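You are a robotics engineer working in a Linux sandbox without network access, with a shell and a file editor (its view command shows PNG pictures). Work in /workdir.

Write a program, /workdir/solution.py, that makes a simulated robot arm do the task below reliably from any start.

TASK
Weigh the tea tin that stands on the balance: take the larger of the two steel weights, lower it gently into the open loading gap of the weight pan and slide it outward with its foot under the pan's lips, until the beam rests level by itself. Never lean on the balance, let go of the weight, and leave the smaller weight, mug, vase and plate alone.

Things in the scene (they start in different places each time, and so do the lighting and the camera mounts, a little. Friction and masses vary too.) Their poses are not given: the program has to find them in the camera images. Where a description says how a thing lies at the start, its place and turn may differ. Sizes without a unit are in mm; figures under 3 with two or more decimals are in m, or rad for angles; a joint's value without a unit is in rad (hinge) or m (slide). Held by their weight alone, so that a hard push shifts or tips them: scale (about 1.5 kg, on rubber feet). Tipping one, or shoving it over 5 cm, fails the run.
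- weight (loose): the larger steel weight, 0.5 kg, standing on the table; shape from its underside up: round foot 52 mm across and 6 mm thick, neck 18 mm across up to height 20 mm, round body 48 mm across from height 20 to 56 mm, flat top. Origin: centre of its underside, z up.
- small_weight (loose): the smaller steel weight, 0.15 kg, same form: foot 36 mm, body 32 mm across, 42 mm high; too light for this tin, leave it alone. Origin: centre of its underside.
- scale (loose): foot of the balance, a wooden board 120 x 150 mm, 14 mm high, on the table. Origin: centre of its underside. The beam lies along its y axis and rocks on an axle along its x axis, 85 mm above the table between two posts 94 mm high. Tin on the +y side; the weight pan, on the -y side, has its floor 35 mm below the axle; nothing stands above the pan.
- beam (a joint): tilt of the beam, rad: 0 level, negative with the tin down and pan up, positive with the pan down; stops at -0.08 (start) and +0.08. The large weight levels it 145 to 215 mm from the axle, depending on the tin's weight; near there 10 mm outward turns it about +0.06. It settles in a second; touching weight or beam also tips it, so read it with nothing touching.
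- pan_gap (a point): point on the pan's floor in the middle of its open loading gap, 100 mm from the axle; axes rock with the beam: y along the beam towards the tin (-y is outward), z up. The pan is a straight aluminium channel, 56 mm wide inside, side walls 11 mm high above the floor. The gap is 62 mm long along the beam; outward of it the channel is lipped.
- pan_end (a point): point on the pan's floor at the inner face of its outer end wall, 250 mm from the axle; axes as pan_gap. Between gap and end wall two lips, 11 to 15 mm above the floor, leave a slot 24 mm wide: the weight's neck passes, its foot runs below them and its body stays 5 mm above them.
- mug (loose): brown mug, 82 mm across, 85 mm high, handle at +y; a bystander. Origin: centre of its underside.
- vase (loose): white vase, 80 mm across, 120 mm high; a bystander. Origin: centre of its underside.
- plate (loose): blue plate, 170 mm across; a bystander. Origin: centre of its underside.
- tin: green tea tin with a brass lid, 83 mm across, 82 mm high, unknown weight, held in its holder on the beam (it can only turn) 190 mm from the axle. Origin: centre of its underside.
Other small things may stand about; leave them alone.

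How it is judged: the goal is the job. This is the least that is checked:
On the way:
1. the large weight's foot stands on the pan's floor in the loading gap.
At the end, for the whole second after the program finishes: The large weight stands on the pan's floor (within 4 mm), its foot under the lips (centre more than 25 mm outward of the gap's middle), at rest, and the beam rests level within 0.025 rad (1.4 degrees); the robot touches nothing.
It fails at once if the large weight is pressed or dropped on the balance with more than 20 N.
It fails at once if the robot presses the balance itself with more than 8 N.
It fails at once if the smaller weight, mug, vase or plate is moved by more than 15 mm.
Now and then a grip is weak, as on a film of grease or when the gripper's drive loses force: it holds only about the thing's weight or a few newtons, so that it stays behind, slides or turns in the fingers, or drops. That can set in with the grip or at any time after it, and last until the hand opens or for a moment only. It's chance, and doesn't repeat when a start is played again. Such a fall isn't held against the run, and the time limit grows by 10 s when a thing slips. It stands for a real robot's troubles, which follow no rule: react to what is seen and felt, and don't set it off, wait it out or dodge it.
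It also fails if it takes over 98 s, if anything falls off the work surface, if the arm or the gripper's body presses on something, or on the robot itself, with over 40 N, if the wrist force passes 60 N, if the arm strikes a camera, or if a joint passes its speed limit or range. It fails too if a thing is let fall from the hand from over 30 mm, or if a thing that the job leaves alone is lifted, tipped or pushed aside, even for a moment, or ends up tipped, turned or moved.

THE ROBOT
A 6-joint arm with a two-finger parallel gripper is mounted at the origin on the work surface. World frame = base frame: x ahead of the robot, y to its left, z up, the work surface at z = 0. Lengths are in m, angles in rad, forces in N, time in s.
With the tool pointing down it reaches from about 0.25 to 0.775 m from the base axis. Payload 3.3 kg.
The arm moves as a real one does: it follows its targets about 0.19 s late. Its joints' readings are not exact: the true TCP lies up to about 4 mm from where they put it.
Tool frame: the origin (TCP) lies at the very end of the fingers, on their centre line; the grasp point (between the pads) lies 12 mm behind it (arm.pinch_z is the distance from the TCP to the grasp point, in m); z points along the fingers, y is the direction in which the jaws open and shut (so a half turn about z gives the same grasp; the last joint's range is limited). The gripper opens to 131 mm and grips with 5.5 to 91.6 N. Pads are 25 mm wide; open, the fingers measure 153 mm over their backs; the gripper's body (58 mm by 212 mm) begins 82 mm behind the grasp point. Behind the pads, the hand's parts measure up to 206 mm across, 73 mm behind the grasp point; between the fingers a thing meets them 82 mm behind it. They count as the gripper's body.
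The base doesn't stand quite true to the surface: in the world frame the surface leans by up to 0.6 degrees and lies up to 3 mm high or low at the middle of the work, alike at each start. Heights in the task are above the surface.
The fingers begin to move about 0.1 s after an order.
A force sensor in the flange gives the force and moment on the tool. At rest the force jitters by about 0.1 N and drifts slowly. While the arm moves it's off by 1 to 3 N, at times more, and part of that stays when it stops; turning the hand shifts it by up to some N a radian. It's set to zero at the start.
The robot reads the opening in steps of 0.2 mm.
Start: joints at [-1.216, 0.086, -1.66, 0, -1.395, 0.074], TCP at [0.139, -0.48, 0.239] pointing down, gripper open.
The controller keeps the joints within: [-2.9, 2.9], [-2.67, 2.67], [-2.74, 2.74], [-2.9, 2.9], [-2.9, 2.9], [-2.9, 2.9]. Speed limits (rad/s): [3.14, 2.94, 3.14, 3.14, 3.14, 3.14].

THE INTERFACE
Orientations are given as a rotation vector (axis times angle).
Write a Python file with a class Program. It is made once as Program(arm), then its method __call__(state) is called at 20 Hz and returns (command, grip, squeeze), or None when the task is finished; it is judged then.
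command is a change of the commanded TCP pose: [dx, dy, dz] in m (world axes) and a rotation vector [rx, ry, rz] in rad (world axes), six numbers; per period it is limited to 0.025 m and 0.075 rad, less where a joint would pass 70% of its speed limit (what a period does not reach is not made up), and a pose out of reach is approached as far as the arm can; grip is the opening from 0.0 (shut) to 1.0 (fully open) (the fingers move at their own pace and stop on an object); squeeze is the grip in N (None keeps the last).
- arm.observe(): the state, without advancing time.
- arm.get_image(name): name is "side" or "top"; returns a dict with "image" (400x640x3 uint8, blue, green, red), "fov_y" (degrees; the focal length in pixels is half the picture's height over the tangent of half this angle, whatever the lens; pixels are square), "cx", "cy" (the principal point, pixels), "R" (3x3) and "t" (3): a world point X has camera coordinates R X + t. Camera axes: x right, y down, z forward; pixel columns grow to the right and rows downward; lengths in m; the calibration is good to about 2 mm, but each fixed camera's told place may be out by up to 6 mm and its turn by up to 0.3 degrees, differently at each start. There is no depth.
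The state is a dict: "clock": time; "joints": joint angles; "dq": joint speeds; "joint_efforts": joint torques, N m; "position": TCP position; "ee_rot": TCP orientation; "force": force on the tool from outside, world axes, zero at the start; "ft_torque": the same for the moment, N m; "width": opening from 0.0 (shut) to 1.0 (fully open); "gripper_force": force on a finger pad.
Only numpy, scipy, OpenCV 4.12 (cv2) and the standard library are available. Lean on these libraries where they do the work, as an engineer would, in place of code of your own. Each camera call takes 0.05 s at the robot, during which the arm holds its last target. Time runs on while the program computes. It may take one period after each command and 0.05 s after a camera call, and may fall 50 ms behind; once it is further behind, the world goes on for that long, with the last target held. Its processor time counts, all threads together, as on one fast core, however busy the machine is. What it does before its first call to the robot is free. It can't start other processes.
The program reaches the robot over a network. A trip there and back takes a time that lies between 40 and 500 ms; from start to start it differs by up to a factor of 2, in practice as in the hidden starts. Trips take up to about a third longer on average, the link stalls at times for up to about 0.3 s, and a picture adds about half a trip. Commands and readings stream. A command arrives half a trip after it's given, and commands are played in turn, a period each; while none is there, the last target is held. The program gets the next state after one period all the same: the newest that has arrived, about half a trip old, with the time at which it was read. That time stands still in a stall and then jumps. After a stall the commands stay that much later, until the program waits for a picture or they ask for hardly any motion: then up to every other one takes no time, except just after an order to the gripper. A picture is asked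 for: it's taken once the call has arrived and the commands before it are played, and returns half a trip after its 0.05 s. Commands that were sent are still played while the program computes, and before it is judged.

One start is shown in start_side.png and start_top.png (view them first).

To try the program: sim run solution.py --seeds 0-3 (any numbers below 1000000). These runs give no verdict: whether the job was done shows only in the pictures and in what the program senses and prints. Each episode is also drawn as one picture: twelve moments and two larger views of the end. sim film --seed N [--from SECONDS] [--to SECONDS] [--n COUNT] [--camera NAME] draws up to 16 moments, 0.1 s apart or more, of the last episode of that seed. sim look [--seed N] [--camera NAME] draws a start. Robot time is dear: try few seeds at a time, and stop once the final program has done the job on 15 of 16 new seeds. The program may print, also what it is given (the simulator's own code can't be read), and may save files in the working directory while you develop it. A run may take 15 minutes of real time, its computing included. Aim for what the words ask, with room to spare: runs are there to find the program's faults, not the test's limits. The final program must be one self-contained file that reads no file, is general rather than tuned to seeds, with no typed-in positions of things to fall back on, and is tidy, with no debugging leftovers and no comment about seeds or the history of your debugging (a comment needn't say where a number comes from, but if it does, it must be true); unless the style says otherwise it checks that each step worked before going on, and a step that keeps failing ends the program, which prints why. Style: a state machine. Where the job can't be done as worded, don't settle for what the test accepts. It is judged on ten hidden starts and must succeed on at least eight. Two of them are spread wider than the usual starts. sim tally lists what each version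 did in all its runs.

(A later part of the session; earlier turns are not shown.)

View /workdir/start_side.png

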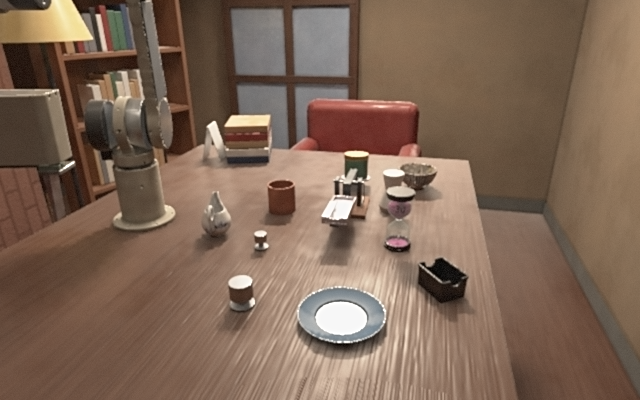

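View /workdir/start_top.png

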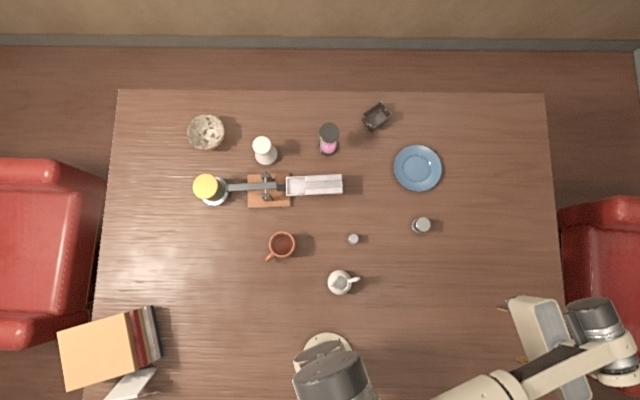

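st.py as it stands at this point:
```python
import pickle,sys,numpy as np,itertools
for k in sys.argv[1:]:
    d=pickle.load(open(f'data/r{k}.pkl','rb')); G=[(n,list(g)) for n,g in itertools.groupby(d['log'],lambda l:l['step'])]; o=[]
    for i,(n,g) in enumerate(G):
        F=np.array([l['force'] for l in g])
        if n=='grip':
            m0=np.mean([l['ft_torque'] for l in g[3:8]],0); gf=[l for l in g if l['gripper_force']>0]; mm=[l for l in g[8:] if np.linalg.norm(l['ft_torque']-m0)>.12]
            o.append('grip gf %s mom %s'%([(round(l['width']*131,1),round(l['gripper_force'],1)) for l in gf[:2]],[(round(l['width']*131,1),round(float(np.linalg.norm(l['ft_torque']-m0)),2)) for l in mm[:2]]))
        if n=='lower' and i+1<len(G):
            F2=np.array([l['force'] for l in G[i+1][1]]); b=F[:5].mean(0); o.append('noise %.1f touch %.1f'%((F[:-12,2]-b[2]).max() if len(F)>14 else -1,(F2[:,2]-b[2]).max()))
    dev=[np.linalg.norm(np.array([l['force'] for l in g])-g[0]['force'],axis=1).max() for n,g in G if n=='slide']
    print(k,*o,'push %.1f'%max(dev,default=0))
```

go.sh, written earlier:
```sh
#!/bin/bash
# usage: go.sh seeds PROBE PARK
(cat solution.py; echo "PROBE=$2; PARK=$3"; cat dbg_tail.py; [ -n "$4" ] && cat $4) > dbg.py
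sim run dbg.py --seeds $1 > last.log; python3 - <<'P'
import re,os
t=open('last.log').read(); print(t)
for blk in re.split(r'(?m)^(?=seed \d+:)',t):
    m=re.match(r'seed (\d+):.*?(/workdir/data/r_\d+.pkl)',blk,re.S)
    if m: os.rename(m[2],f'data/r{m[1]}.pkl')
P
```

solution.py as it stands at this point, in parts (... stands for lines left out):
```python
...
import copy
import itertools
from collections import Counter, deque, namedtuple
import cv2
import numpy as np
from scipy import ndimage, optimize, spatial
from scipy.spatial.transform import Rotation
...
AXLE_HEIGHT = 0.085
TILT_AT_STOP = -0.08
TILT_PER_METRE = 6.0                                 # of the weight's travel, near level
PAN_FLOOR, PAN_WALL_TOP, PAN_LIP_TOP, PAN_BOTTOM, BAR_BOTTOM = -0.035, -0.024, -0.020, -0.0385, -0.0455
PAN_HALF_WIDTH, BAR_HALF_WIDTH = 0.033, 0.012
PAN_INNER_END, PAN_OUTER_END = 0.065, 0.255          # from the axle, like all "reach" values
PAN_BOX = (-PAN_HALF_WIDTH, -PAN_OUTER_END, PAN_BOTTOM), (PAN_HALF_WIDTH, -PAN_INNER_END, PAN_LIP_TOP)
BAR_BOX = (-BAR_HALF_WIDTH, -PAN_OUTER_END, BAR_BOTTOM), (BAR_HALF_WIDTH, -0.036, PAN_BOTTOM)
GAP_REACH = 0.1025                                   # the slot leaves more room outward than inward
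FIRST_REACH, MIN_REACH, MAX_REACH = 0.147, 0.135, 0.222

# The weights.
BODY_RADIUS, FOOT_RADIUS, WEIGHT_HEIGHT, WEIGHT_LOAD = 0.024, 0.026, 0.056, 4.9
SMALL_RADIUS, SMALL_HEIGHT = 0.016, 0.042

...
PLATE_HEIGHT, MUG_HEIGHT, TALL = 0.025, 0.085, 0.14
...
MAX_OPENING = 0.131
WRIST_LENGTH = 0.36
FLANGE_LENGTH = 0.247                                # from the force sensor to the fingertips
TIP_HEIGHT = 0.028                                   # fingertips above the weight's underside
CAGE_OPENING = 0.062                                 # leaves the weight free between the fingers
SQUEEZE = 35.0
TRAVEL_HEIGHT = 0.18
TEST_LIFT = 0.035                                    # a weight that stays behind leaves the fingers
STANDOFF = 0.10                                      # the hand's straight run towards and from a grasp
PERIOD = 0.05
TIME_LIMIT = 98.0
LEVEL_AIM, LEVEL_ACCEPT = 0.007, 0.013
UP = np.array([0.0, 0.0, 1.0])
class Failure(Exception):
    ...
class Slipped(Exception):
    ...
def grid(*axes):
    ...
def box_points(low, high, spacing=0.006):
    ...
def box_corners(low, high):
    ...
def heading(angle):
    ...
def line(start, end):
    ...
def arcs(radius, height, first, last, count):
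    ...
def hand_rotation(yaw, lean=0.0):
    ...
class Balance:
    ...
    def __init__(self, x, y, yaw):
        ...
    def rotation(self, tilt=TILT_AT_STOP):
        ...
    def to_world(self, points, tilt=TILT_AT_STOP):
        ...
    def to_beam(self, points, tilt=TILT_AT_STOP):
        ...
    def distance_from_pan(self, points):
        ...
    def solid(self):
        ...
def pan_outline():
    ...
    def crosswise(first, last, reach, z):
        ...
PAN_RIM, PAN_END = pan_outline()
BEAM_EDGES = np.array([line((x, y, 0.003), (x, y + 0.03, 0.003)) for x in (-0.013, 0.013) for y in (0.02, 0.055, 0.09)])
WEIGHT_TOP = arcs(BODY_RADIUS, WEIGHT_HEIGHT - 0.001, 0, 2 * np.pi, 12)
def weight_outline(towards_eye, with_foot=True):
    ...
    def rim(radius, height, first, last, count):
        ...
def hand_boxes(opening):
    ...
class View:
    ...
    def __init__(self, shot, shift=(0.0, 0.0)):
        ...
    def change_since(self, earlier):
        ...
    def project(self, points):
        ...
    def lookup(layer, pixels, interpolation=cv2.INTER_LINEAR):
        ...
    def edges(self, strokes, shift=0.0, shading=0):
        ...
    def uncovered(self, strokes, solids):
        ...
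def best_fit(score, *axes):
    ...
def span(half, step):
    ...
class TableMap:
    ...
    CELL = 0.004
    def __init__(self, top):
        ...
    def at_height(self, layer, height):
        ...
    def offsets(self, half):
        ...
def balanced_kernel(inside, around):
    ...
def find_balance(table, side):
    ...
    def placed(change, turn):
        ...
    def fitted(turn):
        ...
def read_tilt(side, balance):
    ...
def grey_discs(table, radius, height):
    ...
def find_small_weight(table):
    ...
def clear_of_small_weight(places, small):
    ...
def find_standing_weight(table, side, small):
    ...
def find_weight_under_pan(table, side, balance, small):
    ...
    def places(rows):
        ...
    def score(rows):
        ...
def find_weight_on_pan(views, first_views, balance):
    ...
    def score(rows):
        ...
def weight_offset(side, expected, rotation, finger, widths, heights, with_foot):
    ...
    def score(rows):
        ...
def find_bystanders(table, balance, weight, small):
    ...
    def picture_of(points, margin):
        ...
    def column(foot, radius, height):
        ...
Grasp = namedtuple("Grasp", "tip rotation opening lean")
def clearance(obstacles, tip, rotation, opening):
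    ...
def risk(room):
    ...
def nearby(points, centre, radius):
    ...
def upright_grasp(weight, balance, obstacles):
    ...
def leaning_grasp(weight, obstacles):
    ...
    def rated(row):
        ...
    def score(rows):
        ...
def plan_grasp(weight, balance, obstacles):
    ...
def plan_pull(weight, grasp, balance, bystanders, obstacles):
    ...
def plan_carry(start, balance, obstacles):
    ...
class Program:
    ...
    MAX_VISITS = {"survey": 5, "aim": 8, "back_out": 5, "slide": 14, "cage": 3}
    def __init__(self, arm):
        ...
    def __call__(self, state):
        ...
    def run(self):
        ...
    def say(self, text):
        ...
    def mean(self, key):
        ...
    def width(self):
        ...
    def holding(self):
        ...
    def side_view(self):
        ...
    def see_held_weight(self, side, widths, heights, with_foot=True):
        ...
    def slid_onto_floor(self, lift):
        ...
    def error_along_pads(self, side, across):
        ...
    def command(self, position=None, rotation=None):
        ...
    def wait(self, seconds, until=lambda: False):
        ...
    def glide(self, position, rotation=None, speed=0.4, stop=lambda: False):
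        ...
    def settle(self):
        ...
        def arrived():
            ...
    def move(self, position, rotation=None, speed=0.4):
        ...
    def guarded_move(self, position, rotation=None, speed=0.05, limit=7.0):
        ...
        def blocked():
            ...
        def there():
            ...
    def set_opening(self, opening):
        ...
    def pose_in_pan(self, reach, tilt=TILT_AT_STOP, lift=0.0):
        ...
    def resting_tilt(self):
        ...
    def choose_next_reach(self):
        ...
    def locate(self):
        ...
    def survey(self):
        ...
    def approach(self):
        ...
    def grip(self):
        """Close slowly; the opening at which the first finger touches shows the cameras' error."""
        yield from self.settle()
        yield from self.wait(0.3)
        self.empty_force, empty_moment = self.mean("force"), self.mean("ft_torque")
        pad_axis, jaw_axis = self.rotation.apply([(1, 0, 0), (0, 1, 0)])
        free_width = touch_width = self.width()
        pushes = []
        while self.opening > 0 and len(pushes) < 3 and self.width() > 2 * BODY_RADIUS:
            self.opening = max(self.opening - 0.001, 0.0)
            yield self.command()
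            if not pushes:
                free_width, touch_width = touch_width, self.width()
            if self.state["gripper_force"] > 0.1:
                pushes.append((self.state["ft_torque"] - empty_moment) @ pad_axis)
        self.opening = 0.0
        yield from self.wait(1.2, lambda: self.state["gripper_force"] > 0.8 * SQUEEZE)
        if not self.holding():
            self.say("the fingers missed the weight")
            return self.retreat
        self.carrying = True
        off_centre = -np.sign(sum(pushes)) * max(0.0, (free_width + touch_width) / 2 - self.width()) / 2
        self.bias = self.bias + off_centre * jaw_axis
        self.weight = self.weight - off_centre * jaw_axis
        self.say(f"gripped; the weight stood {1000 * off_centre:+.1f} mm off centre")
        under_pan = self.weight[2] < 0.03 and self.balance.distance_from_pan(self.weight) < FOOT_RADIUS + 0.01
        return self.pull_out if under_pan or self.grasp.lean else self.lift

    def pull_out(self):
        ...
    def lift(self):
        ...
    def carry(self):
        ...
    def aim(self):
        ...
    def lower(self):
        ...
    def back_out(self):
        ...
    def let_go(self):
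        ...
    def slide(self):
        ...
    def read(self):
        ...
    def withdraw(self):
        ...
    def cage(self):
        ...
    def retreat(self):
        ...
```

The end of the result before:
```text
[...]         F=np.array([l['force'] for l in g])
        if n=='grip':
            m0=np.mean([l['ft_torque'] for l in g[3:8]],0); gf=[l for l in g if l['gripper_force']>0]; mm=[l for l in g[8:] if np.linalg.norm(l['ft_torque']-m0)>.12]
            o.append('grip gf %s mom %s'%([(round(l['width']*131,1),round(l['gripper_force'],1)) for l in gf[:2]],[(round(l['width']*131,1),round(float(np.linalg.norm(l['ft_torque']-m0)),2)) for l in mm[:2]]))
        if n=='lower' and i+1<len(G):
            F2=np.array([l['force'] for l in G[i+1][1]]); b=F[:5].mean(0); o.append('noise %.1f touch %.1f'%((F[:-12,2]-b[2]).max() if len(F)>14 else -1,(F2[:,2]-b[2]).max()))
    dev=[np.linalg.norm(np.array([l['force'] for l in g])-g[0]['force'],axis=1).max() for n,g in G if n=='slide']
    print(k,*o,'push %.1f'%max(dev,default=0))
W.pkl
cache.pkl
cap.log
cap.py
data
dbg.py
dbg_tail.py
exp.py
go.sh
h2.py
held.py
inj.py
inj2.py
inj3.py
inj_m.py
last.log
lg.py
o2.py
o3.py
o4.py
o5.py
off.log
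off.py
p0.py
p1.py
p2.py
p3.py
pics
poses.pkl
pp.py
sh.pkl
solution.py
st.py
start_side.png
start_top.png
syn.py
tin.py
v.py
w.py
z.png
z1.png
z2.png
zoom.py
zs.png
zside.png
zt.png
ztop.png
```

```bash
cd /workdir && sed -n 325,740p solution.py
```

```bash
cd /workdir && python3 st.py 40 41 42 43 47 72; cat last.log; cat dbg_tail.py
```

```text

def read_tilt(side, balance):
    """The beam's tilt, from the outer part of the pan."""
    strokes = np.concatenate([PAN_RIM[PAN_RIM[:, 0, 1] < -0.17], PAN_END])
    tilt, _ = best_fit(lambda rows: side.edges(np.array([balance.to_world(strokes, row[0]) for row in rows])).mean(-1),
                       span(0.092, 0.004))
    return tilt[0]


def grey_discs(table, radius, height):
    """Foot points of grey discs of this size and height, each with the strength of its weak edges."""
    distance = np.linalg.norm(table.offsets(0.04), axis=-1)
    kernel = balanced_kernel((distance > radius - 0.009) & (distance < radius - 0.002),
                             (distance > radius + 0.004) & (distance < radius + 0.012))
    match = cv2.filter2D(table.at_height(table.grey, height), -1, kernel)
    peaks = (match == ndimage.maximum_filter(match, 7)) & (match > 0.3)
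    ring = arcs(radius, height - 0.001, 0, 2 * np.pi, 12)
    for start in table.cells[peaks][np.argsort(-match[peaks])[:5]]:
        change, _ = best_fit(lambda rows: table.top.edges(ring + start + (rows @ np.eye(2, 3))[:, None, None]).mean(-1),
                             span(0.004, 0.002), span(0.004, 0.002))
        centre = start + np.append(change, 0.0)
        yield centre, np.sort(table.top.edges(ring + centre))[:4].mean()


def find_small_weight(table):
    """Foot point of the small weight, or None."""
    centre, quality = max(grey_discs(table, SMALL_RADIUS, SMALL_HEIGHT), key=lambda disc: disc[1], default=(None, 0))
    return centre if quality > 4.5 else None


def clear_of_small_weight(places, small):
    return True if small is None else np.linalg.norm(places - small, axis=-1) > 0.038


def find_standing_weight(table, side, small):
    """Foot point of the large weight where it stands free on the table, or None."""
    found = [(0.0, None)]
    for centre, top_quality in grey_discs(table, BODY_RADIUS, WEIGHT_HEIGHT):
        outline, shading = weight_outline(side.eye - centre)
        shifts = grid(span(4, 0.7), span(4, 0.7)).reshape(-1, 1, 1, 2)
        side_quality = side.edges(outline + centre, shifts, shading).mean(-1).max()
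        found.append(((top_quality + side_quality / 2) * clear_of_small_weight(centre, small), centre))
    quality, centre = max(found, key=lambda item: item[0])
    return centre if quality > 7.0 else None


def find_weight_under_pan(table, side, balance, small):
    """Foot point of a weight that the pan hides wholly or partly from above, or None."""
    top = table.top
    pan = [balance.to_world(box_corners(*box)) for box in (PAN_BOX, BAR_BOX)]
    outlines = (side, weight_outline(side.eye - balance.axle)[0]), (top, WEIGHT_TOP)

    def places(rows):
        return balance.to_world(np.column_stack([rows, np.full(len(rows), -AXLE_HEIGHT)]), 0.0)

    def score(rows):
        feet = places(rows)
        total, count = 0.0, 0
        for view, outline in outlines:
            strokes = outline + feet[:, None, None]
            visible = view.uncovered(strokes, pan)
            total, count = total + (view.edges(strokes) * visible).sum(-1), count + visible.sum(-1)
        face = WEIGHT_TOP * (0.8, 0.8, 1) + feet[:, None, None]
        wood_instead = (top.uncovered(face, pan) * (top.lookup(table.grey, top.project(face)).mean(-1) < 0.35)).sum(-1)
        across, reach = np.abs(rows[:, 0]), -rows[:, 1]
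        fits_under = (reach > 0.20) | ((across > 0.028) & (reach > 0.11))
        possible = fits_under & (balance.distance_from_pan(feet) < 0.035) & clear_of_small_weight(feet, small)
        return (total / (count + 3) - 0.4 * wood_instead) * possible

    place, quality = best_fit(score, span(0.066, 0.003), np.arange(-0.29, -0.10, 0.004))
    return places(place[None])[0] if quality > 3.0 else None


def find_weight_on_pan(views, first_views, balance):
    """Where, in the beam's frame, a weight stands in or on the loading gap, or None.

    Only edges count that the first pictures, of the empty pan, did not have.
    """
    changes = [view.change_since(first) for view, first in zip(views, first_views)]
    towards_eye = balance.rotation().inv().apply(views[1].eye - balance.axle)
    outlines = (WEIGHT_TOP, 0), weight_outline(towards_eye, with_foot=False)

    def score(rows):
        total = 0.0
        for view, change, (outline, shading) in zip(views, changes, outlines):
            strokes = balance.to_world(outline + rows[:, None, None])
            total = total + np.minimum(view.edges(strokes, shading=shading), change.edges(strokes)).mean(-1)
        return total

    place, quality = best_fit(score, span(0.024, 0.003), span(0.021, 0.003) - GAP_REACH,
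                              PAN_FLOOR + np.arange(0, 0.017, 0.004))
    return place if quality > 7.0 else None


def weight_offset(side, expected, rotation, finger, widths, heights, with_foot):
    """How far across the beam and how far up a held weight is from `expected`, and how well it shows."""
    outline, shading = weight_outline(rotation.inv().apply(side.eye - expected), with_foot)
    outline = outline @ rotation.as_matrix().T + expected
    visible = side.uncovered(outline, [finger])
    directions = rotation.apply([(1, 0, 0), (0, 0, 1)])

    def score(rows):
        return side.edges(outline[visible] + (rows @ directions)[:, None, None], shading=shading[visible]).mean(-1)

    offset, quality = best_fit(score, widths, heights)
    return np.clip(offset, (widths[0], heights[0]), (widths[-1], heights[-1])), quality


def find_bystanders(table, balance, weight, small):
    """Points that fill everything on the table but the balance and the large weight."""
    top = table.top
    wood = cv2.medianBlur(np.clip(table.warmth * 100, 0, 255).astype(np.uint8), 81) / 100
    unlike_wood = ndimage.binary_opening(table.warmth < 0.6 * wood, np.ones((2, 2)))

    def picture_of(points, margin):
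        mask = np.zeros_like(unlike_wood)
        columns, rows = np.round(top.project(points)).astype(int).T
        mask[rows.clip(0, len(mask) - 1), columns.clip(0, mask.shape[1] - 1)] = True
        return ndimage.binary_dilation(mask, iterations=margin)

    def column(foot, radius, height):
        points = box_points((-radius, -radius, 0), (radius, radius, height), 0.004)
        return points[np.hypot(points[:, 0], points[:, 1]) <= radius] + foot

    known = picture_of(balance.solid(), 4) | picture_of(column(weight, FOOT_RADIUS, WEIGHT_HEIGHT), 2)
    points = []
    if small is not None:
        points.append(column(small, SMALL_RADIUS + 0.001, SMALL_HEIGHT))
        known |= picture_of(points[0], 3)
    blue = ndimage.binary_opening(table.warmth < -0.1, iterations=2)
    plate = ndimage.binary_fill_holes(ndimage.binary_dilation(ndimage.binary_closing(blue, iterations=3)))
    # Only the mug's inside stands out from the wood; the margin takes in its wall and handle.
    red = ndimage.binary_opening((table.redness > 1.45) & ~known, iterations=3)
    mug = ndimage.distance_transform_edt(~red) <= 9
    other = unlike_wood & ~known & ~mug & ~ndimage.binary_dilation(plate, iterations=3)
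    for mask, height in ((plate, PLATE_HEIGHT), (mug, MUG_HEIGHT), (other, TALL)):
        footprint = table.at_height(mask, height / 2) > 0.5
        outline = footprint & ~ndimage.binary_erosion(footprint)
        points.append(table.cells[::2, ::2][footprint[::2, ::2]] + height * UP)
        points += [table.cells[outline] + z * UP for z in np.arange(height, 0, -0.015)]
    return np.vstack(points)


# ---------------------------------------------------------------------------------- planning

Grasp = namedtuple("Grasp", "tip rotation opening lean")


def clearance(obstacles, tip, rotation, opening):
    """The least distance from the hand to the obstacle points and to the table."""
    matrix = rotation.as_matrix()
    local = (obstacles - tip) @ matrix
    least = np.inf
    for low, high in hand_boxes(opening):
        outside = local - np.clip(local, low, high)
        lowest = tip[2] + np.minimum(matrix[2] * low, matrix[2] * high).sum()
        least = min(least, lowest + 0.005, np.sqrt(np.einsum("ij,ij->i", outside, outside).min(initial=1.0)))
    return least


def risk(room):
    """A cost for passing things closely, on the scale of the cameras' errors."""
    return np.exp(-max(room, 0.0) / 0.005)


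def nearby(points, centre, radius):
    return points[np.linalg.norm((points - centre)[:, :2], axis=1) < radius]


def upright_grasp(weight, balance, obstacles):
    """The best grasp from above, and its room; jaws near the beam's line are preferred."""
    obstacles = nearby(obstacles, weight, 0.14)
    options = []
    for turn, opening in itertools.product(np.radians(span(90, 10)), (0.09, 0.076, 0.068, 0.062)):
        grasp = Grasp(weight + TIP_HEIGHT * UP, hand_rotation(balance.yaw + turn), opening, 0.0)
        room = min(clearance(obstacles, *grasp[:3]), opening / 2 - BODY_RADIUS)
        options.append((risk(room) + 0.08 * abs(turn), grasp, room))
    return min(options, key=lambda option: option[0])[1:]


def leaning_grasp(weight, obstacles):
    """The roomiest grasp with the fingers reaching in at a slant, and its room."""
    around = nearby(obstacles, weight, 0.25)
    outward = weight[:2] / np.linalg.norm(weight[:2])

    def rated(row):
        yaw, lean, height = np.clip(row, (-np.inf, 0.2, 0.021), (np.inf, 1.35, 0.036))
        back = np.sin(lean) * heading(yaw) + np.cos(lean) * UP
        half_turns = round(yaw / np.pi)              # the same grasp, with the last joint within its range
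        rotation = hand_rotation(yaw - half_turns * np.pi, -lean if half_turns % 2 else lean)
        grasp = Grasp(weight + height * UP - 0.007 * back, rotation, 0.076, lean)
        wrist_reach = np.linalg.norm((grasp.tip + (WRIST_LENGTH + STANDOFF) * back)[:2])
        if back[:2] @ outward < -0.5 or not 0.3 < wrist_reach < 0.74:
            return grasp, -1.0
        room = min(clearance(around, *grasp[:3]), 0.014)
        if room > 0.002:
            way_in = [0 * back, STANDOFF / 2 * back] + [STANDOFF * back + z * UP for z in (0.0, 0.03, 0.06)]
            room = min(room, *(clearance(obstacles, grasp.tip + stop, rotation, grasp.opening) for stop in way_in))
        return grasp, room

    def score(rows):
        return [1000 * room - grasp.lean + 50 * grasp.tip[2] for grasp, room in map(rated, rows)]

    best, _ = best_fit(score, np.radians(np.arange(-180, 180, 15)), np.radians(np.arange(30, 76, 15)), (0.023, 0.032))
    return rated(best)


def plan_grasp(weight, balance, obstacles):
    """From above where there is room for that, else at a slant."""
    grasp, room = upright_grasp(weight, balance, obstacles)
    if room < 0.0065:
        grasp, room = max((grasp, room + 0.002), leaning_grasp(weight, obstacles), key=lambda option: option[1])
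    if room < 0.003:
        raise Failure("there is no room for the fingers around the weight")
    return grasp


def plan_pull(weight, grasp, balance, bystanders, obstacles):
    """The level move that brings the gripped weight out from under the pan."""
    obstacles = nearby(obstacles, weight, 0.35)
    enough = 0.06 if grasp.lean else 0.04            # a leaning hand must come back from above
    options = [(np.inf, 0.0, None)]
    for angle in np.radians(np.arange(-180, 1, 15)):
        room = np.inf
        for length in np.arange(0.01, 0.15, 0.01):
            move = length * heading(balance.yaw + angle)
            weight_room = np.linalg.norm((bystanders - weight - move)[:, :2], axis=1).min(initial=1.0) - FOOT_RADIUS
            room = min(room, weight_room, clearance(obstacles, grasp.tip + move, grasp.rotation, 2 * BODY_RADIUS))
            distance = balance.distance_from_pan(weight + move)
            if distance >= 0.04:
                options.append((risk(room) + risk(weight_room / 3) + length + 0.05 * (distance < enough), room, move))
            if distance >= enough or room <= 0:
                break
    _, room, move = min(options, key=lambda option: option[0])
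    if room < 0.002:
        raise Failure("there is no room to pull the weight out from under the pan")
    return move


def plan_carry(start, balance, obstacles):
    """The lowest way for the weight to a place beside the gap, with clear table below if possible.

    Returns the points to pass and the height of the weight's underside.
    """
    outward, side = heading(balance.yaw - np.pi / 2), np.sign(balance.to_beam(start)[0])
    options = []
    for reach in (0.112, 0.135, 0.16):
        end = balance.to_world([side * 0.082, -reach, -AXLE_HEIGHT], 0.0)
        below = np.linalg.norm((obstacles - end)[:, :2], axis=1).min()
        for stops in ([end], [end + 0.19 * outward, end]):
            way = np.vstack([np.linspace(a, b, 20) for a, b in zip([start] + stops, stops)])
            distance = spatial.cKDTree(way[:, :2]).query(obstacles[:, :2], distance_upper_bound=0.125)[0]
            under_weight = obstacles[distance < 0.043, 2].max(initial=0.0)
            under_hand = obstacles[distance < 0.125, 2].max(initial=0.0) - TIP_HEIGHT - 0.085
            height = max(max(under_weight, under_hand) + 0.018, start[2] + TEST_LIFT)
            options.append((height + 0.4 * reach + 0.02 * len(stops) + 0.04 * (below < 0.036), stops, height))
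    return min(options, key=lambda option: option[0])[1:]


# ---------------------------------------------------------------------------------- the program

class Program:
    """A state machine. Each state is a generator that yields commands and returns the next state."""

    MAX_VISITS = {"survey": 5, "aim": 8, "back_out": 5, "slide": 14, "cage": 3}

    def __init__(self, arm):
        self.arm = arm
        self.state = arm.observe()
        self.recent = deque(maxlen=5)
        self.position, self.rotation = self.state["position"].copy(), Rotation.from_rotvec(self.state["ee_rot"])
        self.park = self.position.copy(), self.rotation
        self.opening = MAX_OPENING
        self.visits = Counter()

        self.balance = self.side_shift = self.bias = self.tilt_error = None
        self.first_views = self.views = None         # top and side pictures: at the start, and the latest
        self.weight = self.bystanders = self.obstacles = self.grasp = None
        self.empty_force = self.free_wrench = None   # readings before taking and before lowering the weight
        self.beside = None                           # where the hand waits beside the gap
        self.hold = np.zeros(3)                      # the weight's place in the hand, less the nominal one
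        self.nudge, self.missed = np.zeros(3), []    # correction of the aim, and those that failed
        self.carrying = self.aimed = False
        self.jams = 0
        self.tilt = TILT_AT_STOP
        self.reach = self.next_reach = GAP_REACH
        self.machine = self.run()

    def __call__(self, state):
        self.state = state
        self.recent.append(state)
        return next(self.machine, None)

    def run(self):
        step = self.locate
        try:
            while step is not None:
                name = step.__name__
                self.visits[name] += 1
                if self.visits[name] > self.MAX_VISITS.get(name, np.inf):
                    raise Failure(f"the step '{name}' keeps failing")
                try:
                    step = yield from step()
                except Slipped:
                    self.say("the weight slipped out of the fingers")
                    step = self.retreat
        except Failure as failure:
            self.say(f"giving up: {failure}")

    def say(self, text):
        print(f"{self.state['clock']:5.1f} s  {text}")

    # ---- senses

    def mean(self, key):
        return np.mean([state[key] for state in self.recent], axis=0)

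    def width(self):
        return self.state["width"] * MAX_OPENING

    def holding(self):
        return abs(self.width() - 2 * BODY_RADIUS) < 0.006

    def side_view(self):
        shot = self.arm.get_image("side")
        self.state = self.arm.observe()
        return View(shot, self.side_shift)

    def see_held_weight(self, side, widths, heights, with_foot=True):
        """Search these offsets from its nominal place in the hand for the weight."""
        tip = self.state["position"] - self.bias
        underside = tip + self.rotation.apply([0, 0, TIP_HEIGHT])
        finger = box_corners((-0.0125, BODY_RADIUS, -0.085), (0.0125, BODY_RADIUS + 0.007, 0.0))
        upright = self.rotation * hand_rotation(0.0).inv()
        return weight_offset(side, underside, upright, tip + self.rotation.apply(finger), widths, heights, with_foot)

    def slid_onto_floor(self, lift):
        """After an early touch: does the weight clearly show on the floor, rather than on the rim?"""
        side, around = self.side_view(), span(0.002, 0.001)
        _, on_floor = self.see_held_weight(side, self.hold[0] + around, self.hold[2] - lift + around, with_foot=False)
        _, on_rim = self.see_held_weight(side, self.hold[0] + around, self.hold[2] + around, with_foot=False)
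        return on_floor > on_rim + 1.0

    def error_along_pads(self, side, across):
        """The part of the cameras' error that the fingers could not feel when they closed.

        It left the weight off the pads' middle, which shows once the hand has turned.
        """
        pads_then, pads_now = self.grasp.rotation.apply([1, 0, 0]), self.rotation.apply([1, 0, 0])
        sideways = np.cross(self.position - side.eye, UP)
        gain = 1 - (sideways @ pads_then) / (sideways @ pads_now)
        return across * gain / (gain ** 2 + 0.25) * pads_then

    # ---- motions

    def command(self, position=None, rotation=None):
        if self.carrying and not self.holding():
            raise Slipped
        position = self.position if position is None else position
        rotation = self.rotation if rotation is None else rotation
        change = np.concatenate([position - self.position, (rotation * self.rotation.inv()).as_rotvec()])
        self.position, self.rotation = position, rotation
        return change, self.opening / MAX_OPENING, SQUEEZE

    def wait(self, seconds, until=lambda: False):
        end = self.state["clock"] + seconds
        while self.state["clock"] < end and not until():
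            yield self.command()
        return until()

    def glide(self, position, rotation=None, speed=0.4, stop=lambda: False):
        """Send a smooth straight move that peaks at `speed`. False if `stop` cut it short."""
        start, start_rotation = self.position, self.rotation
        turn = np.zeros(3) if rotation is None else (rotation * start_rotation.inv()).as_rotvec()
        distance = np.linalg.norm(position - start)
        acceleration = 0.7 if self.carrying else 1.2
        duration = max(1.5 * distance / speed, np.sqrt(6 * distance / acceleration), 1.25 * np.linalg.norm(turn), 0.2)
        for phase in np.linspace(0, 1, int(duration / PERIOD) + 2)[1:]:
            if stop():
                return False
            share = phase * phase * (3 - 2 * phase)
            yield self.command(start + share * (position - start), Rotation.from_rotvec(share * turn) * start_rotation)
        return True

    def settle(self):
        """Wait until the arm stands at its target."""
        def arrived():
            return (np.linalg.norm(self.state["position"] - self.position) < 0.002
                    and np.abs(self.state["dq"]).max() < 0.015)

        yield from self.wait(2.5, arrived)
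        if np.linalg.norm(self.state["position"] - self.position) > 0.005:
            raise Failure("the arm does not reach its target")

    def move(self, position, rotation=None, speed=0.4):
        yield from self.glide(position, rotation, speed)
        yield from self.settle()

    def guarded_move(self, position, rotation=None, speed=0.05, limit=7.0):
        """A move that backs off, and returns False, if it meets more force than `limit`."""
        start, start_force = self.position, self.mean("force")

        def blocked():
            return np.linalg.norm(self.state["force"] - start_force) > limit

        def there():
            return np.linalg.norm(self.state["position"] - position) < 0.002

        if (yield from self.glide(position, rotation, speed, blocked)):
            yield from self.wait(1.5, lambda: blocked() or there())
            if not blocked():
                return True
        way_back = start - position
        yield from self.glide(self.state["position"] + 0.007 * way_back / np.linalg.norm(way_back))
        return False
```

```text
40 grip gf [(51.4, 0.8), (50.6, 0.4)] mom [(51.4, 0.3), (50.6, 0.2)] noise 0.5 touch 7.5 noise 0.1 touch 3.2 noise 0.7 touch 5.2 push 3.6
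41 grip gf [(55.1, 0.9), (54.3, 0.8)] mom [(55.1, 0.33), (54.3, 0.36)] noise 0.7 touch 4.5 noise 0.4 touch 6.6 push 3.9
42 grip gf [(56.9, 0.0), (56.2, 0.3)] mom [(56.2, 0.14), (53.6, 0.18)] noise 0.5 touch 11.3 noise 1.0 touch 6.1 push 2.9
43 grip gf [(48.2, 1.0), (47.8, 0.7)] mom [(48.2, 0.51), (47.8, 0.26)] noise 0.5 touch 6.5 noise 0.2 touch 5.5 noise 1.0 touch 7.1 push 2.7
47 grip gf [(47.5, 1.2)] mom [(47.5, 0.27)] noise 6.5 touch 5.0 push 4.4
72 grip gf [(65.8, 0.1), (64.8, 0.5)] mom [(64.8, 0.29), (63.7, 0.43)] grip gf [(55.8, 0.6), (54.7, 0.5)] mom [(55.8, 0.19), (54.7, 0.18)] grip gf [(47.8, 0.6)] mom [(47.8, 0.34)] noise 7.1 touch 5.6 push 3.6
seed 47: ran (58.18 s, 0.29 s of it while the program computed)
  peaks (forces smoothed over 0.04 s; joint_speed as a share of its limit): {'wrist_N': 8.17, 'joint_speed': 0.36}
  printed:
      0.0 s  balance at [0.483 0.19 ], turned -0.10
      0.0 s  weight at [ 0.45  -0.123  0.   ]
      9.8 s  gripped; the weight stood -0.4 mm off centre
     15.9 s  the weight hangs +0.2 mm across and +3.8 mm up in the hand
     22.6 s  touched down +3.9 mm from where the floor should be
    PROBE room +x 2.7 -x 1.2 inward 1.0 => off across -0.8 along 6.5
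     37.3 s  weight at 147.0 mm: tilt -0.085
     40.3 s  weight at 162.0 mm: tilt -0.085
     43.4 s  weight at 177.0 mm: tilt -0.087
     46.4 s  weight at 192.0 mm: tilt -0.086
     50.2 s  weight at 207.0 mm: tilt -0.049
     54.0 s  weight at 214.7 mm: tilt +0.000
     56.8 s  done: the beam rests at +0.001 with the weight 215 mm out
    /workdir/data/r_221535139196.pkl
seed 72: ran (87.24 s, 1.33 s of it while the program computed)
  peaks (forces smoothed over 0.04 s; joint_speed as a share of its limit): {'wrist_N': 16.43, 'joint_speed': 0.43}
  printed:
      0.0 s  balance at [0.568 0.098], turned -0.10
      0.0 s  weight at [ 0.545 -0.125  0.   ]
     11.1 s  gripped; the weight stood -9.7 mm off centre
     11.1 s  pulling the weight 110 mm out from under the pan
     21.8 s  weight at [ 0.446 -0.116  0.   ]
     30.1 s  gripped; the weight stood +4.5 mm off centre
     31.1 s  the weight slipped out of the fingers
     36.0 s  weight at [ 0.446 -0.112  0.   ]
     44.0 s  gripped; the weight stood -0.6 mm off centre
     48.6 s  the weight hangs +1.6 mm across and -2.1 mm up in the hand
     58.6 s  touched down -0.5 mm from where the floor should be
    PROBE room +x 3.0 -x 0.9 inward 0.1 => off across -1.0 along 7.4
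     71.5 s  weight at 147.0 mm: tilt -0.075
     75.3 s  weight at 162.0 mm: tilt -0.075
     79.5 s  weight at 173.9 mm: tilt -0.037
     82.8 s  weight at 179.7 mm: tilt -0.003
     85.8 s  done: the beam rests at -0.004 with the weight 180 mm out
    /workdir/data/r_221608963801.pkl
seed 47 drawn, picture: /workdir/pics/film_106_47.png
seed 72 drawn, picture: /workdir/pics/film_106_72.png
2 run

import pickle, time
_P = Program
class Arm:
    def __init__(s, arm, prog): s.a=arm; s.p=prog
    def observe(s): return s.a.observe()
    def get_image(s, n):
        im=s.a.get_image(n); p=s.p
        p.pics.append(dict(cam=n,shot=im,st=p.state,step=p.stepname(),rot=p.rotation.as_quat(),bias=p.bias,reach=p.reach)); return im
class Program(_P):
    def __init__(s, arm):
        s.pics=[]; s.log=[]; s.extra={}
        super().__init__(Arm(arm,s))
    def stepname(s):
        f=s.machine.gi_frame
        return f.f_locals.get('name') if f else None
    def __call__(s, st):
        c=super().__call__(st)
        s.log.append(dict(st,cmd=s.position.copy(),step=s.stepname(),op=s.opening))
        if c is None:
            fn='/workdir/data/r_%d.pkl'%(time.time()*1e6%1e12)
            pickle.dump(dict(log=s.log,pics=s.pics,bal=(*s.balance.axle[:2],s.balance.yaw),shift=s.side_shift,extra=s.extra),open(fn,'wb')); print(fn)
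        return c
    def lower(s):
        n=yield from super().lower()
        if PROBE and n==s.let_go:
            yield from s.glide(s.pose_in_pan(GAP_REACH,lift=0.007)[0],speed=.03); yield from s.wait(.3); yield from s.move(s.pose_in_pan(GAP_REACH,lift=0.004)[0],speed=.03); c=s.position.copy(); out=[]
            for d in ((1,0,0),(-1,0,0),(0,1,0)):
                d=s.balance.rotation().apply(d); yield from s.wait(.4); m0=s.mean('ft_torque')
                while np.linalg.norm(s.state['ft_torque']-m0)<.25 and np.linalg.norm(s.position-c)<.014: yield s.command(s.position+d*.0002)
                out.append((s.state['position']-c)@d*1e3); yield from s.move(c,speed=.03)
            print('PROBE room +x %.1f -x %.1f inward %.1f => off across %.1f along %.1f'%(*out,(out[1]-out[0])/2,7.5-out[2]))
            s.extra['probe']=(c,out,s.hold.copy())
            if PROBE=='end': return None
            yield from s.move(s.pose_in_pan(GAP_REACH)[0],speed=.02)
        return n
    def withdraw(s):
        n=yield from super().withdraw()
        if n is None and PARK=='stop':
            s.next_reach=min(.222,s.reach+.025); yield from s.cage(); yield from s.slide(); print('other stop',(yield from s.resting_tilt()))
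            yield from s.move(*s.pose_in_pan(s.reach,0,.09),speed=.12)
        if n is None and PARK:
            yield from s.glide(s.position+.08*UP); yield from s.move(*s.park,speed=.5); s.arm.get_image('top'); print('parked tilt',read_tilt(s.side_view(),s.balance))
        return n
```

```bash
cd /workdir && python3 - <<'P'
import pickle,glob,numpy as np,os,time
from scipy.spatial.transform import Rotation as R
for f in sorted(glob.glob('data/r*.pkl'),key=os.path.getmtime):
    d=pickle.load(open(f,'rb'))
    p=d['extra'].get('probe')
    if p is None: continue
    g=[l for l in d['log'] if l['step']=='grip'][-1]
    m=R.from_rotvec(g['ee_rot']).as_matrix(); yaw=np.arctan2(m[1,0],m[0,0])
    print(f,time.strftime('%H:%M',time.localtime(os.path.getmtime(f))),np.round(p[1],1),'hold',np.round(p[2]*1e3,1),'turn',round(np.degrees(yaw-d['bal'][2])),'shift',np.round(d['shift'],1),'bias',np.round(d['pics'][-1]['bias']*1e3,1))
P
```

```text
data/r2.pkl 07:05 [0.7 3.2 4.5] hold [-1.9  0.   0.4] turn 0 shift [-0.6 -0. ] bias [-0.9 -0.6  0. ]
data/r3.pkl 07:05 [2.2 2.6 4.5] hold [ 1.5  0.  -2.1] turn 0 shift [0.6 0.3] bias [ 0.   5.8 -0. ]
data/r1.pkl 07:06 [3.3 0.7 5.5] hold [ 2.3  0.  -0.8] turn 0 shift [1.  2.7] bias [ 4.  -7.5  0. ]
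data/r6.pkl 07:10 [3.  1.5 4.1] hold [ 2.   0.  -1.8] turn 0 shift [ 1.5 -1.5] bias [ 1.9  5.1 -0. ]
data/r4.pkl 07:10 [1.2 2.3 7.9] hold [-1.3  0.  -2.2] turn 0 shift [ 1.  -0.2] bias [ 1.3 -0.2  0. ]
data/r5.pkl 07:10 [1.3 2.3 5.6] hold [ 0.3  0.  -1.1] turn 0 shift [ 0.4 -1.4] bias [ 0.5  1.2 -0. ]
data/r7.pkl 07:11 [1.8 1.7 5.4] hold [-1.   0.   0.1] turn 0 shift [-0.7 -0.9] bias [-0.9  2.7 -0. ]
data/r47.pkl 07:45 [2.7 1.2 1. ] hold [ 0.2  0.  -0.1] turn 60 shift [-3.2  0.8] bias [-4.9 -1.  -0. ]
data/r72.pkl 07:46 [3.  0.9 0.1] hold [ 1.6  0.  -1.6] turn 0 shift [-0.2 -1.9] bias [-8.1  2.4 -0. ]
```

```bash
cd /workdir && python3 - <<'P'
s=open('solution.py').read()
s=s.replace("GAP_REACH = 0.1025                                   # the slot leaves more room outward than inward",
            "GAP_REACH = 0.104                                    # the slot leaves more room outward than inward")
old="""        self.bias = self.bias + off_centre * jaw_axis
        self.weight = self.weight - off_centre * jaw_axis
"""
new="""        if not self.grasp.lean:                      # a half-hidden weight is placed too loosely to learn from
            self.bias = self.bias + off_centre * jaw_axis
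            self.weight = self.weight - off_centre * jaw_axis
"""
assert old in s
s=s.replace(old,new)
open('solution.py','w').write(s)
P
python3 -m pyflakes solution.py 2>&1 | head; awk 'length>120' solution.py; sim run solution.py --seeds 100-103
```

```text
seed 100: ran (59.0 s, 0.52 s of it while the program computed)
  peaks (forces smoothed over 0.04 s; joint_speed as a share of its limit): {'wrist_N': 15.8, 'joint_speed': 0.21}
  printed:
      0.0 s  balance at [0.635 0.014], turned -0.12
      0.0 s  weight at [ 0.452 -0.341  0.   ]
      7.9 s  gripped; the weight stood -11.3 mm off centre
      9.0 s  the weight slipped out of the fingers
     13.7 s  weight at [ 0.449 -0.352  0.   ]
     21.6 s  gripped; the weight stood +0.3 mm off centre
     26.6 s  the weight hangs +0.1 mm across and -1.5 mm up in the hand
     36.2 s  touched down +0.1 mm from where the floor should be
     41.2 s  weight at 147.0 mm: tilt -0.080
     44.4 s  weight at 162.0 mm: tilt -0.080
     47.4 s  weight at 177.0 mm: tilt -0.080
     51.5 s  weight at 192.0 mm: tilt -0.015
     54.7 s  weight at 194.4 mm: tilt +0.003
     57.6 s  done: the beam rests at +0.003 with the weight 194 mm out
seed 101: ran (40.98 s, 0.25 s of it while the program computed)
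  peaks (forces smoothed over 0.04 s; joint_speed as a share of its limit): {'wrist_N': 6.11, 'joint_speed': 0.31}
  printed:
      0.0 s  balance at [0.61  0.217], turned +0.15
      0.0 s  weight at [ 0.508 -0.108  0.   ]
      8.7 s  gripped; the weight stood -2.4 mm off centre
     13.5 s  the weight hangs -0.3 mm across and +0.2 mm up in the hand
     22.0 s  touched down +1.6 mm from where the floor should be
     26.8 s  weight at 147.0 mm: tilt -0.080
     29.9 s  weight at 162.0 mm: tilt -0.080
     33.1 s  weight at 177.0 mm: tilt -0.080
     36.9 s  weight at 192.0 mm: tilt -0.007
     39.6 s  done: the beam rests at -0.006 with the weight 192 mm out
seed 102: ran (40.39 s, 0.28 s of it while the program computed)
  peaks (forces smoothed over 0.04 s; joint_speed as a share of its limit): {'wrist_N': 6.0, 'joint_speed': 0.37}
  printed:
      0.0 s  balance at [0.459 0.189], turned +0.00
      0.0 s  weight at [0.561 0.044 0.   ]
      9.3 s  gripped; the weight stood +2.3 mm off centre
     13.5 s  the weight hangs -1.8 mm across and +2.0 mm up in the hand
     22.1 s  touched down +1.5 mm from where the floor should be
     28.1 s  weight at 147.0 mm: tilt -0.071
     32.4 s  weight at 158.2 mm: tilt -0.009
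     35.8 s  weight at 159.7 mm: tilt +0.002
     39.0 s  done: the beam rests at +0.002 with the weight 160 mm out
seed 103: ran (50.69 s, 0.56 s of it while the program computed)
  peaks (forces smoothed over 0.04 s; joint_speed as a share of its limit): {'wrist_N': 6.77, 'joint_speed': 0.2}
  printed:
      0.0 s  balance at [0.559 0.152], turned +0.27
      0.0 s  weight at [ 0.448 -0.301  0.   ]
      8.6 s  gripped; the weight stood +9.4 mm off centre
     10.7 s  the weight slipped out of the fingers
     15.7 s  weight at [ 0.447 -0.285  0.   ]
     24.0 s  gripped; the weight stood -0.7 mm off centre
     29.1 s  the weight hangs +0.8 mm across and +0.1 mm up in the hand
     37.5 s  touched down +1.3 mm from where the floor should be
     42.5 s  weight at 147.0 mm: tilt -0.079
     46.5 s  weight at 162.0 mm: tilt +0.004
     49.3 s  done: the beam rests at +0.004 with the weight 162 mm out
seed 100 drawn, picture: /workdir/pics/film_110_100.png
seed 101 drawn, picture: /workdir/pics/film_110_101.png
seed 102 drawn, picture: /workdir/pics/film_110_102.png
seed 103 drawn, picture: /workdir/pics/film_110_103.png
4 run
```

View /workdir/pics/film_110_100.png

```bash
cd /workdir && sim film --seed 100 --from 6 --to 10 --n 12; sim film --seed 103 --from 7 --to 11.4 --n 12
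```

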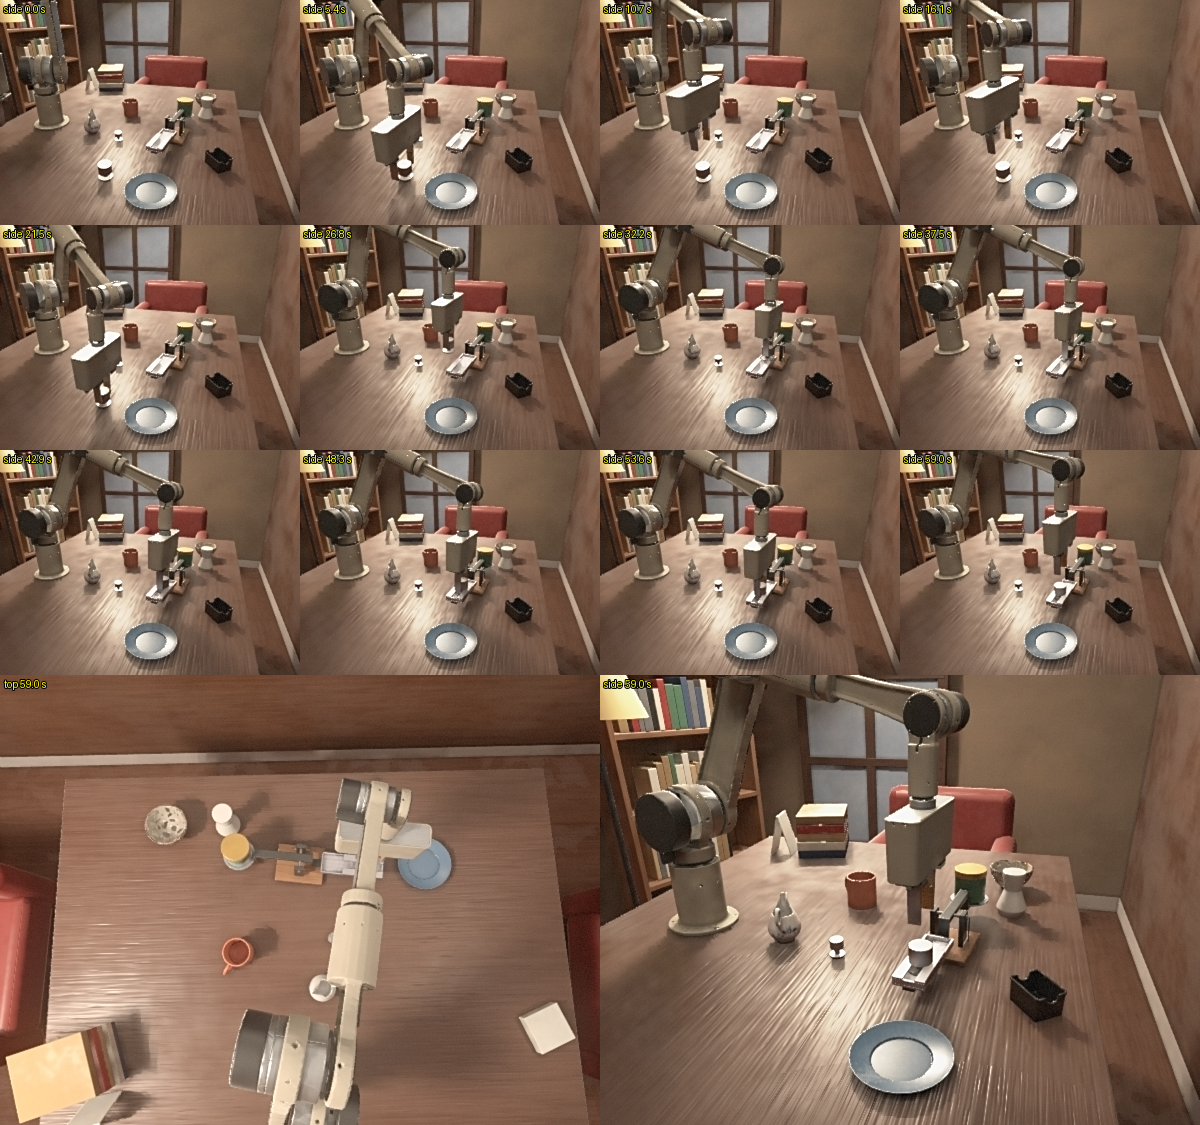

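```text
picture: /workdir/pics/part_2_100.png
picture: /workdir/pics/part_3_103.png
```

View /workdir/pics/part_2_100.png

View /workdir/pics/part_3_103.png

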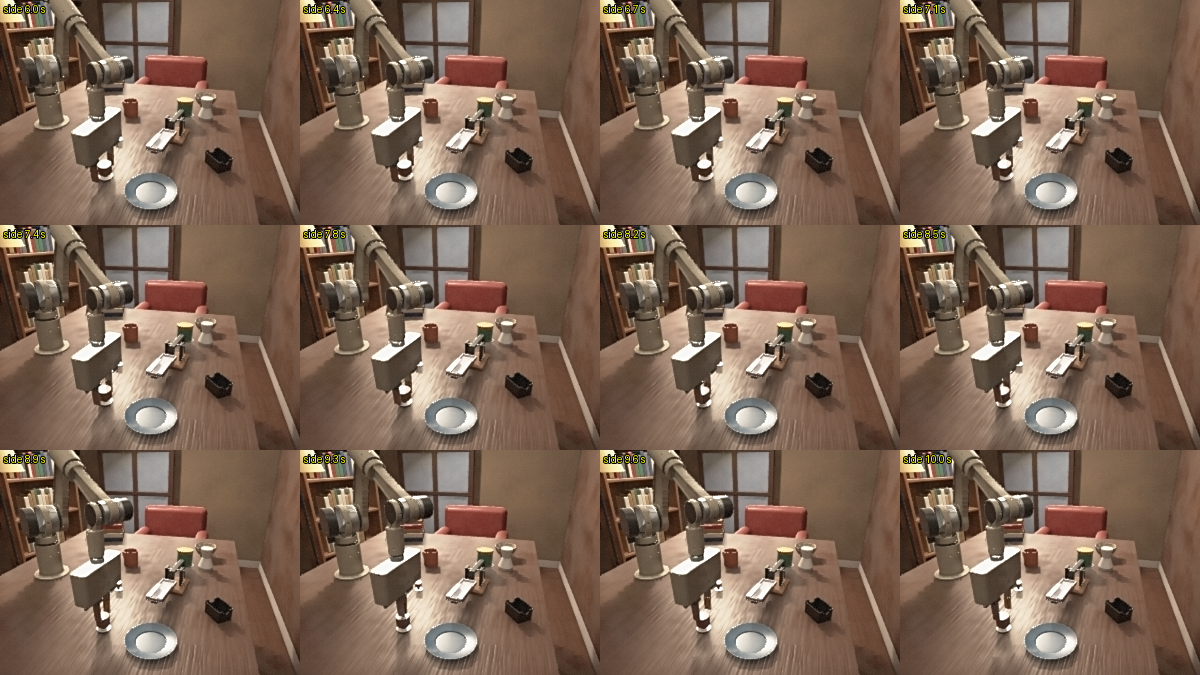

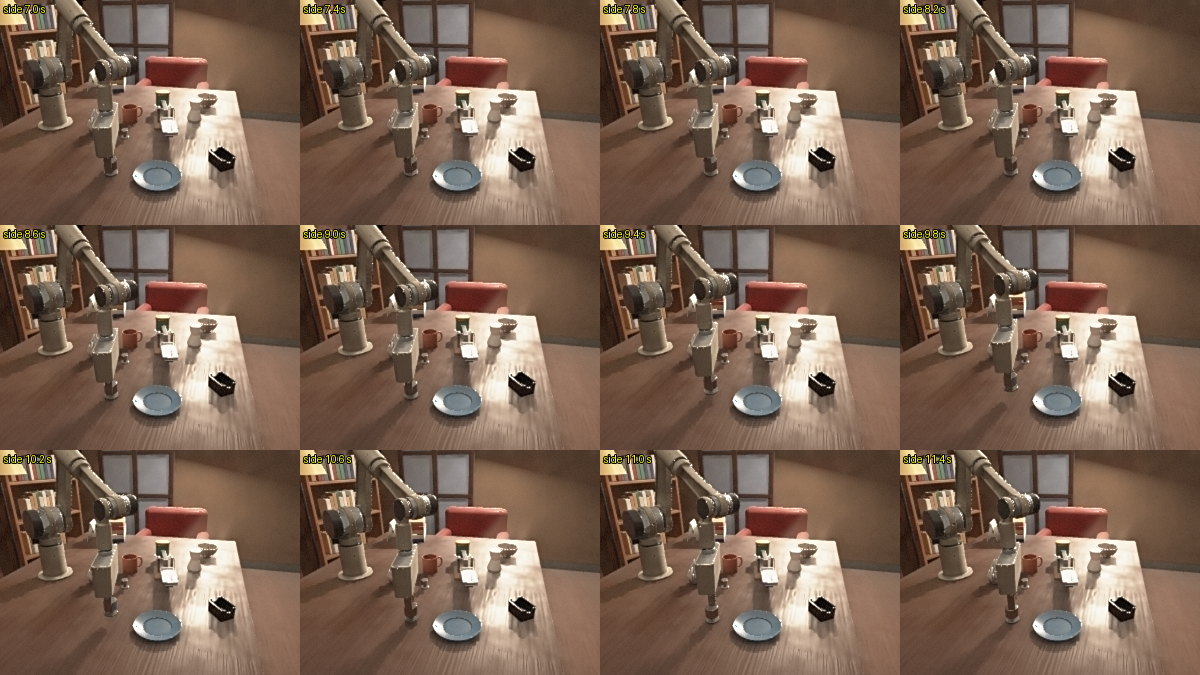

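```bash
cd /workdir && sim tally | tail -3; ./go.sh 100,103 False False; python3 st.py 100 103
```

```text
version 14, dbg.py: 4 runs, on seeds 40-43; peak wrist force 8 N, highest fall 0 mm, largest shift of a thing to be left alone 0 mm
version 15, dbg.py: 2 runs, on seeds 47,72; peak wrist force 16 N, highest fall 0 mm, largest shift of a thing to be left alone 0 mm
version 16, solution.py as it stands: 4 runs, on seeds 100-103; peak wrist force 16 N, highest fall 5 mm, largest shift of a thing to be left alone 0 mm
seed 100: ran (45.63 s, 0.18 s of it while the program computed)
  peaks (forces smoothed over 0.04 s; joint_speed as a share of its limit): {'wrist_N': 6.14, 'joint_speed': 0.2}
  printed:
      0.0 s  balance at [0.635 0.014], turned -0.12
      0.0 s  weight at [ 0.452 -0.341  0.   ]
      7.8 s  gripped; the weight stood -11.3 mm off centre
     12.8 s  the weight hangs -0.5 mm across and -1.7 mm up in the hand
     22.6 s  touched down -0.1 mm from where the floor should be
     27.7 s  weight at 147.0 mm: tilt -0.080
     30.7 s  weight at 162.0 mm: tilt -0.080
     33.7 s  weight at 177.0 mm: tilt -0.080
     38.0 s  weight at 192.0 mm: tilt -0.017
     41.2 s  weight at 194.7 mm: tilt +0.003
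     44.2 s  done: the beam rests at +0.003 with the weight 195 mm out
    /workdir/data/r_221936644600.pkl
seed 103: ran (48.24 s, 0.44 s of it while the program computed)
  peaks (forces smoothed over 0.04 s; joint_speed as a share of its limit): {'wrist_N': 13.53, 'joint_speed': 0.2}
  printed:
      0.0 s  balance at [0.559 0.152], turned +0.27
      0.0 s  weight at [ 0.448 -0.301  0.   ]
      8.5 s  gripped; the weight stood +9.2 mm off centre
      9.5 s  the weight slipped out of the fingers
     14.3 s  weight at [ 0.445 -0.292  0.   ]
     22.8 s  gripped; the weight stood -0.8 mm off centre
     27.9 s  the weight hangs +2.4 mm across and +1.2 mm up in the hand
     35.6 s  touched down +2.4 mm from where the floor should be
     40.5 s  weight at 147.0 mm: tilt -0.080
     44.2 s  weight at 162.0 mm: tilt +0.003
     46.9 s  done: the beam rests at +0.004 with the weight 162 mm out
    /workdir/data/r_221949018829.pkl
seed 100 drawn, picture: /workdir/pics/film_112_100.png
seed 103 drawn, picture: /workdir/pics/film_112_103.png
2 run

100 grip gf [(69.1, 0.3), (68.4, 0.9)] mom [(69.1, 0.12), (68.4, 0.44)] noise 0.7 touch 5.6 push 4.0
103 grip gf [(65.2, 0.7), (64.1, 0.3)] mom [(65.2, 0.31), (64.1, 0.13)] grip gf [(48.0, 0.4), (47.3, 26.2)] mom [(48.0, 0.29), (47.3, 0.18)] noise 1.2 touch 5.2 push 2.8
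```

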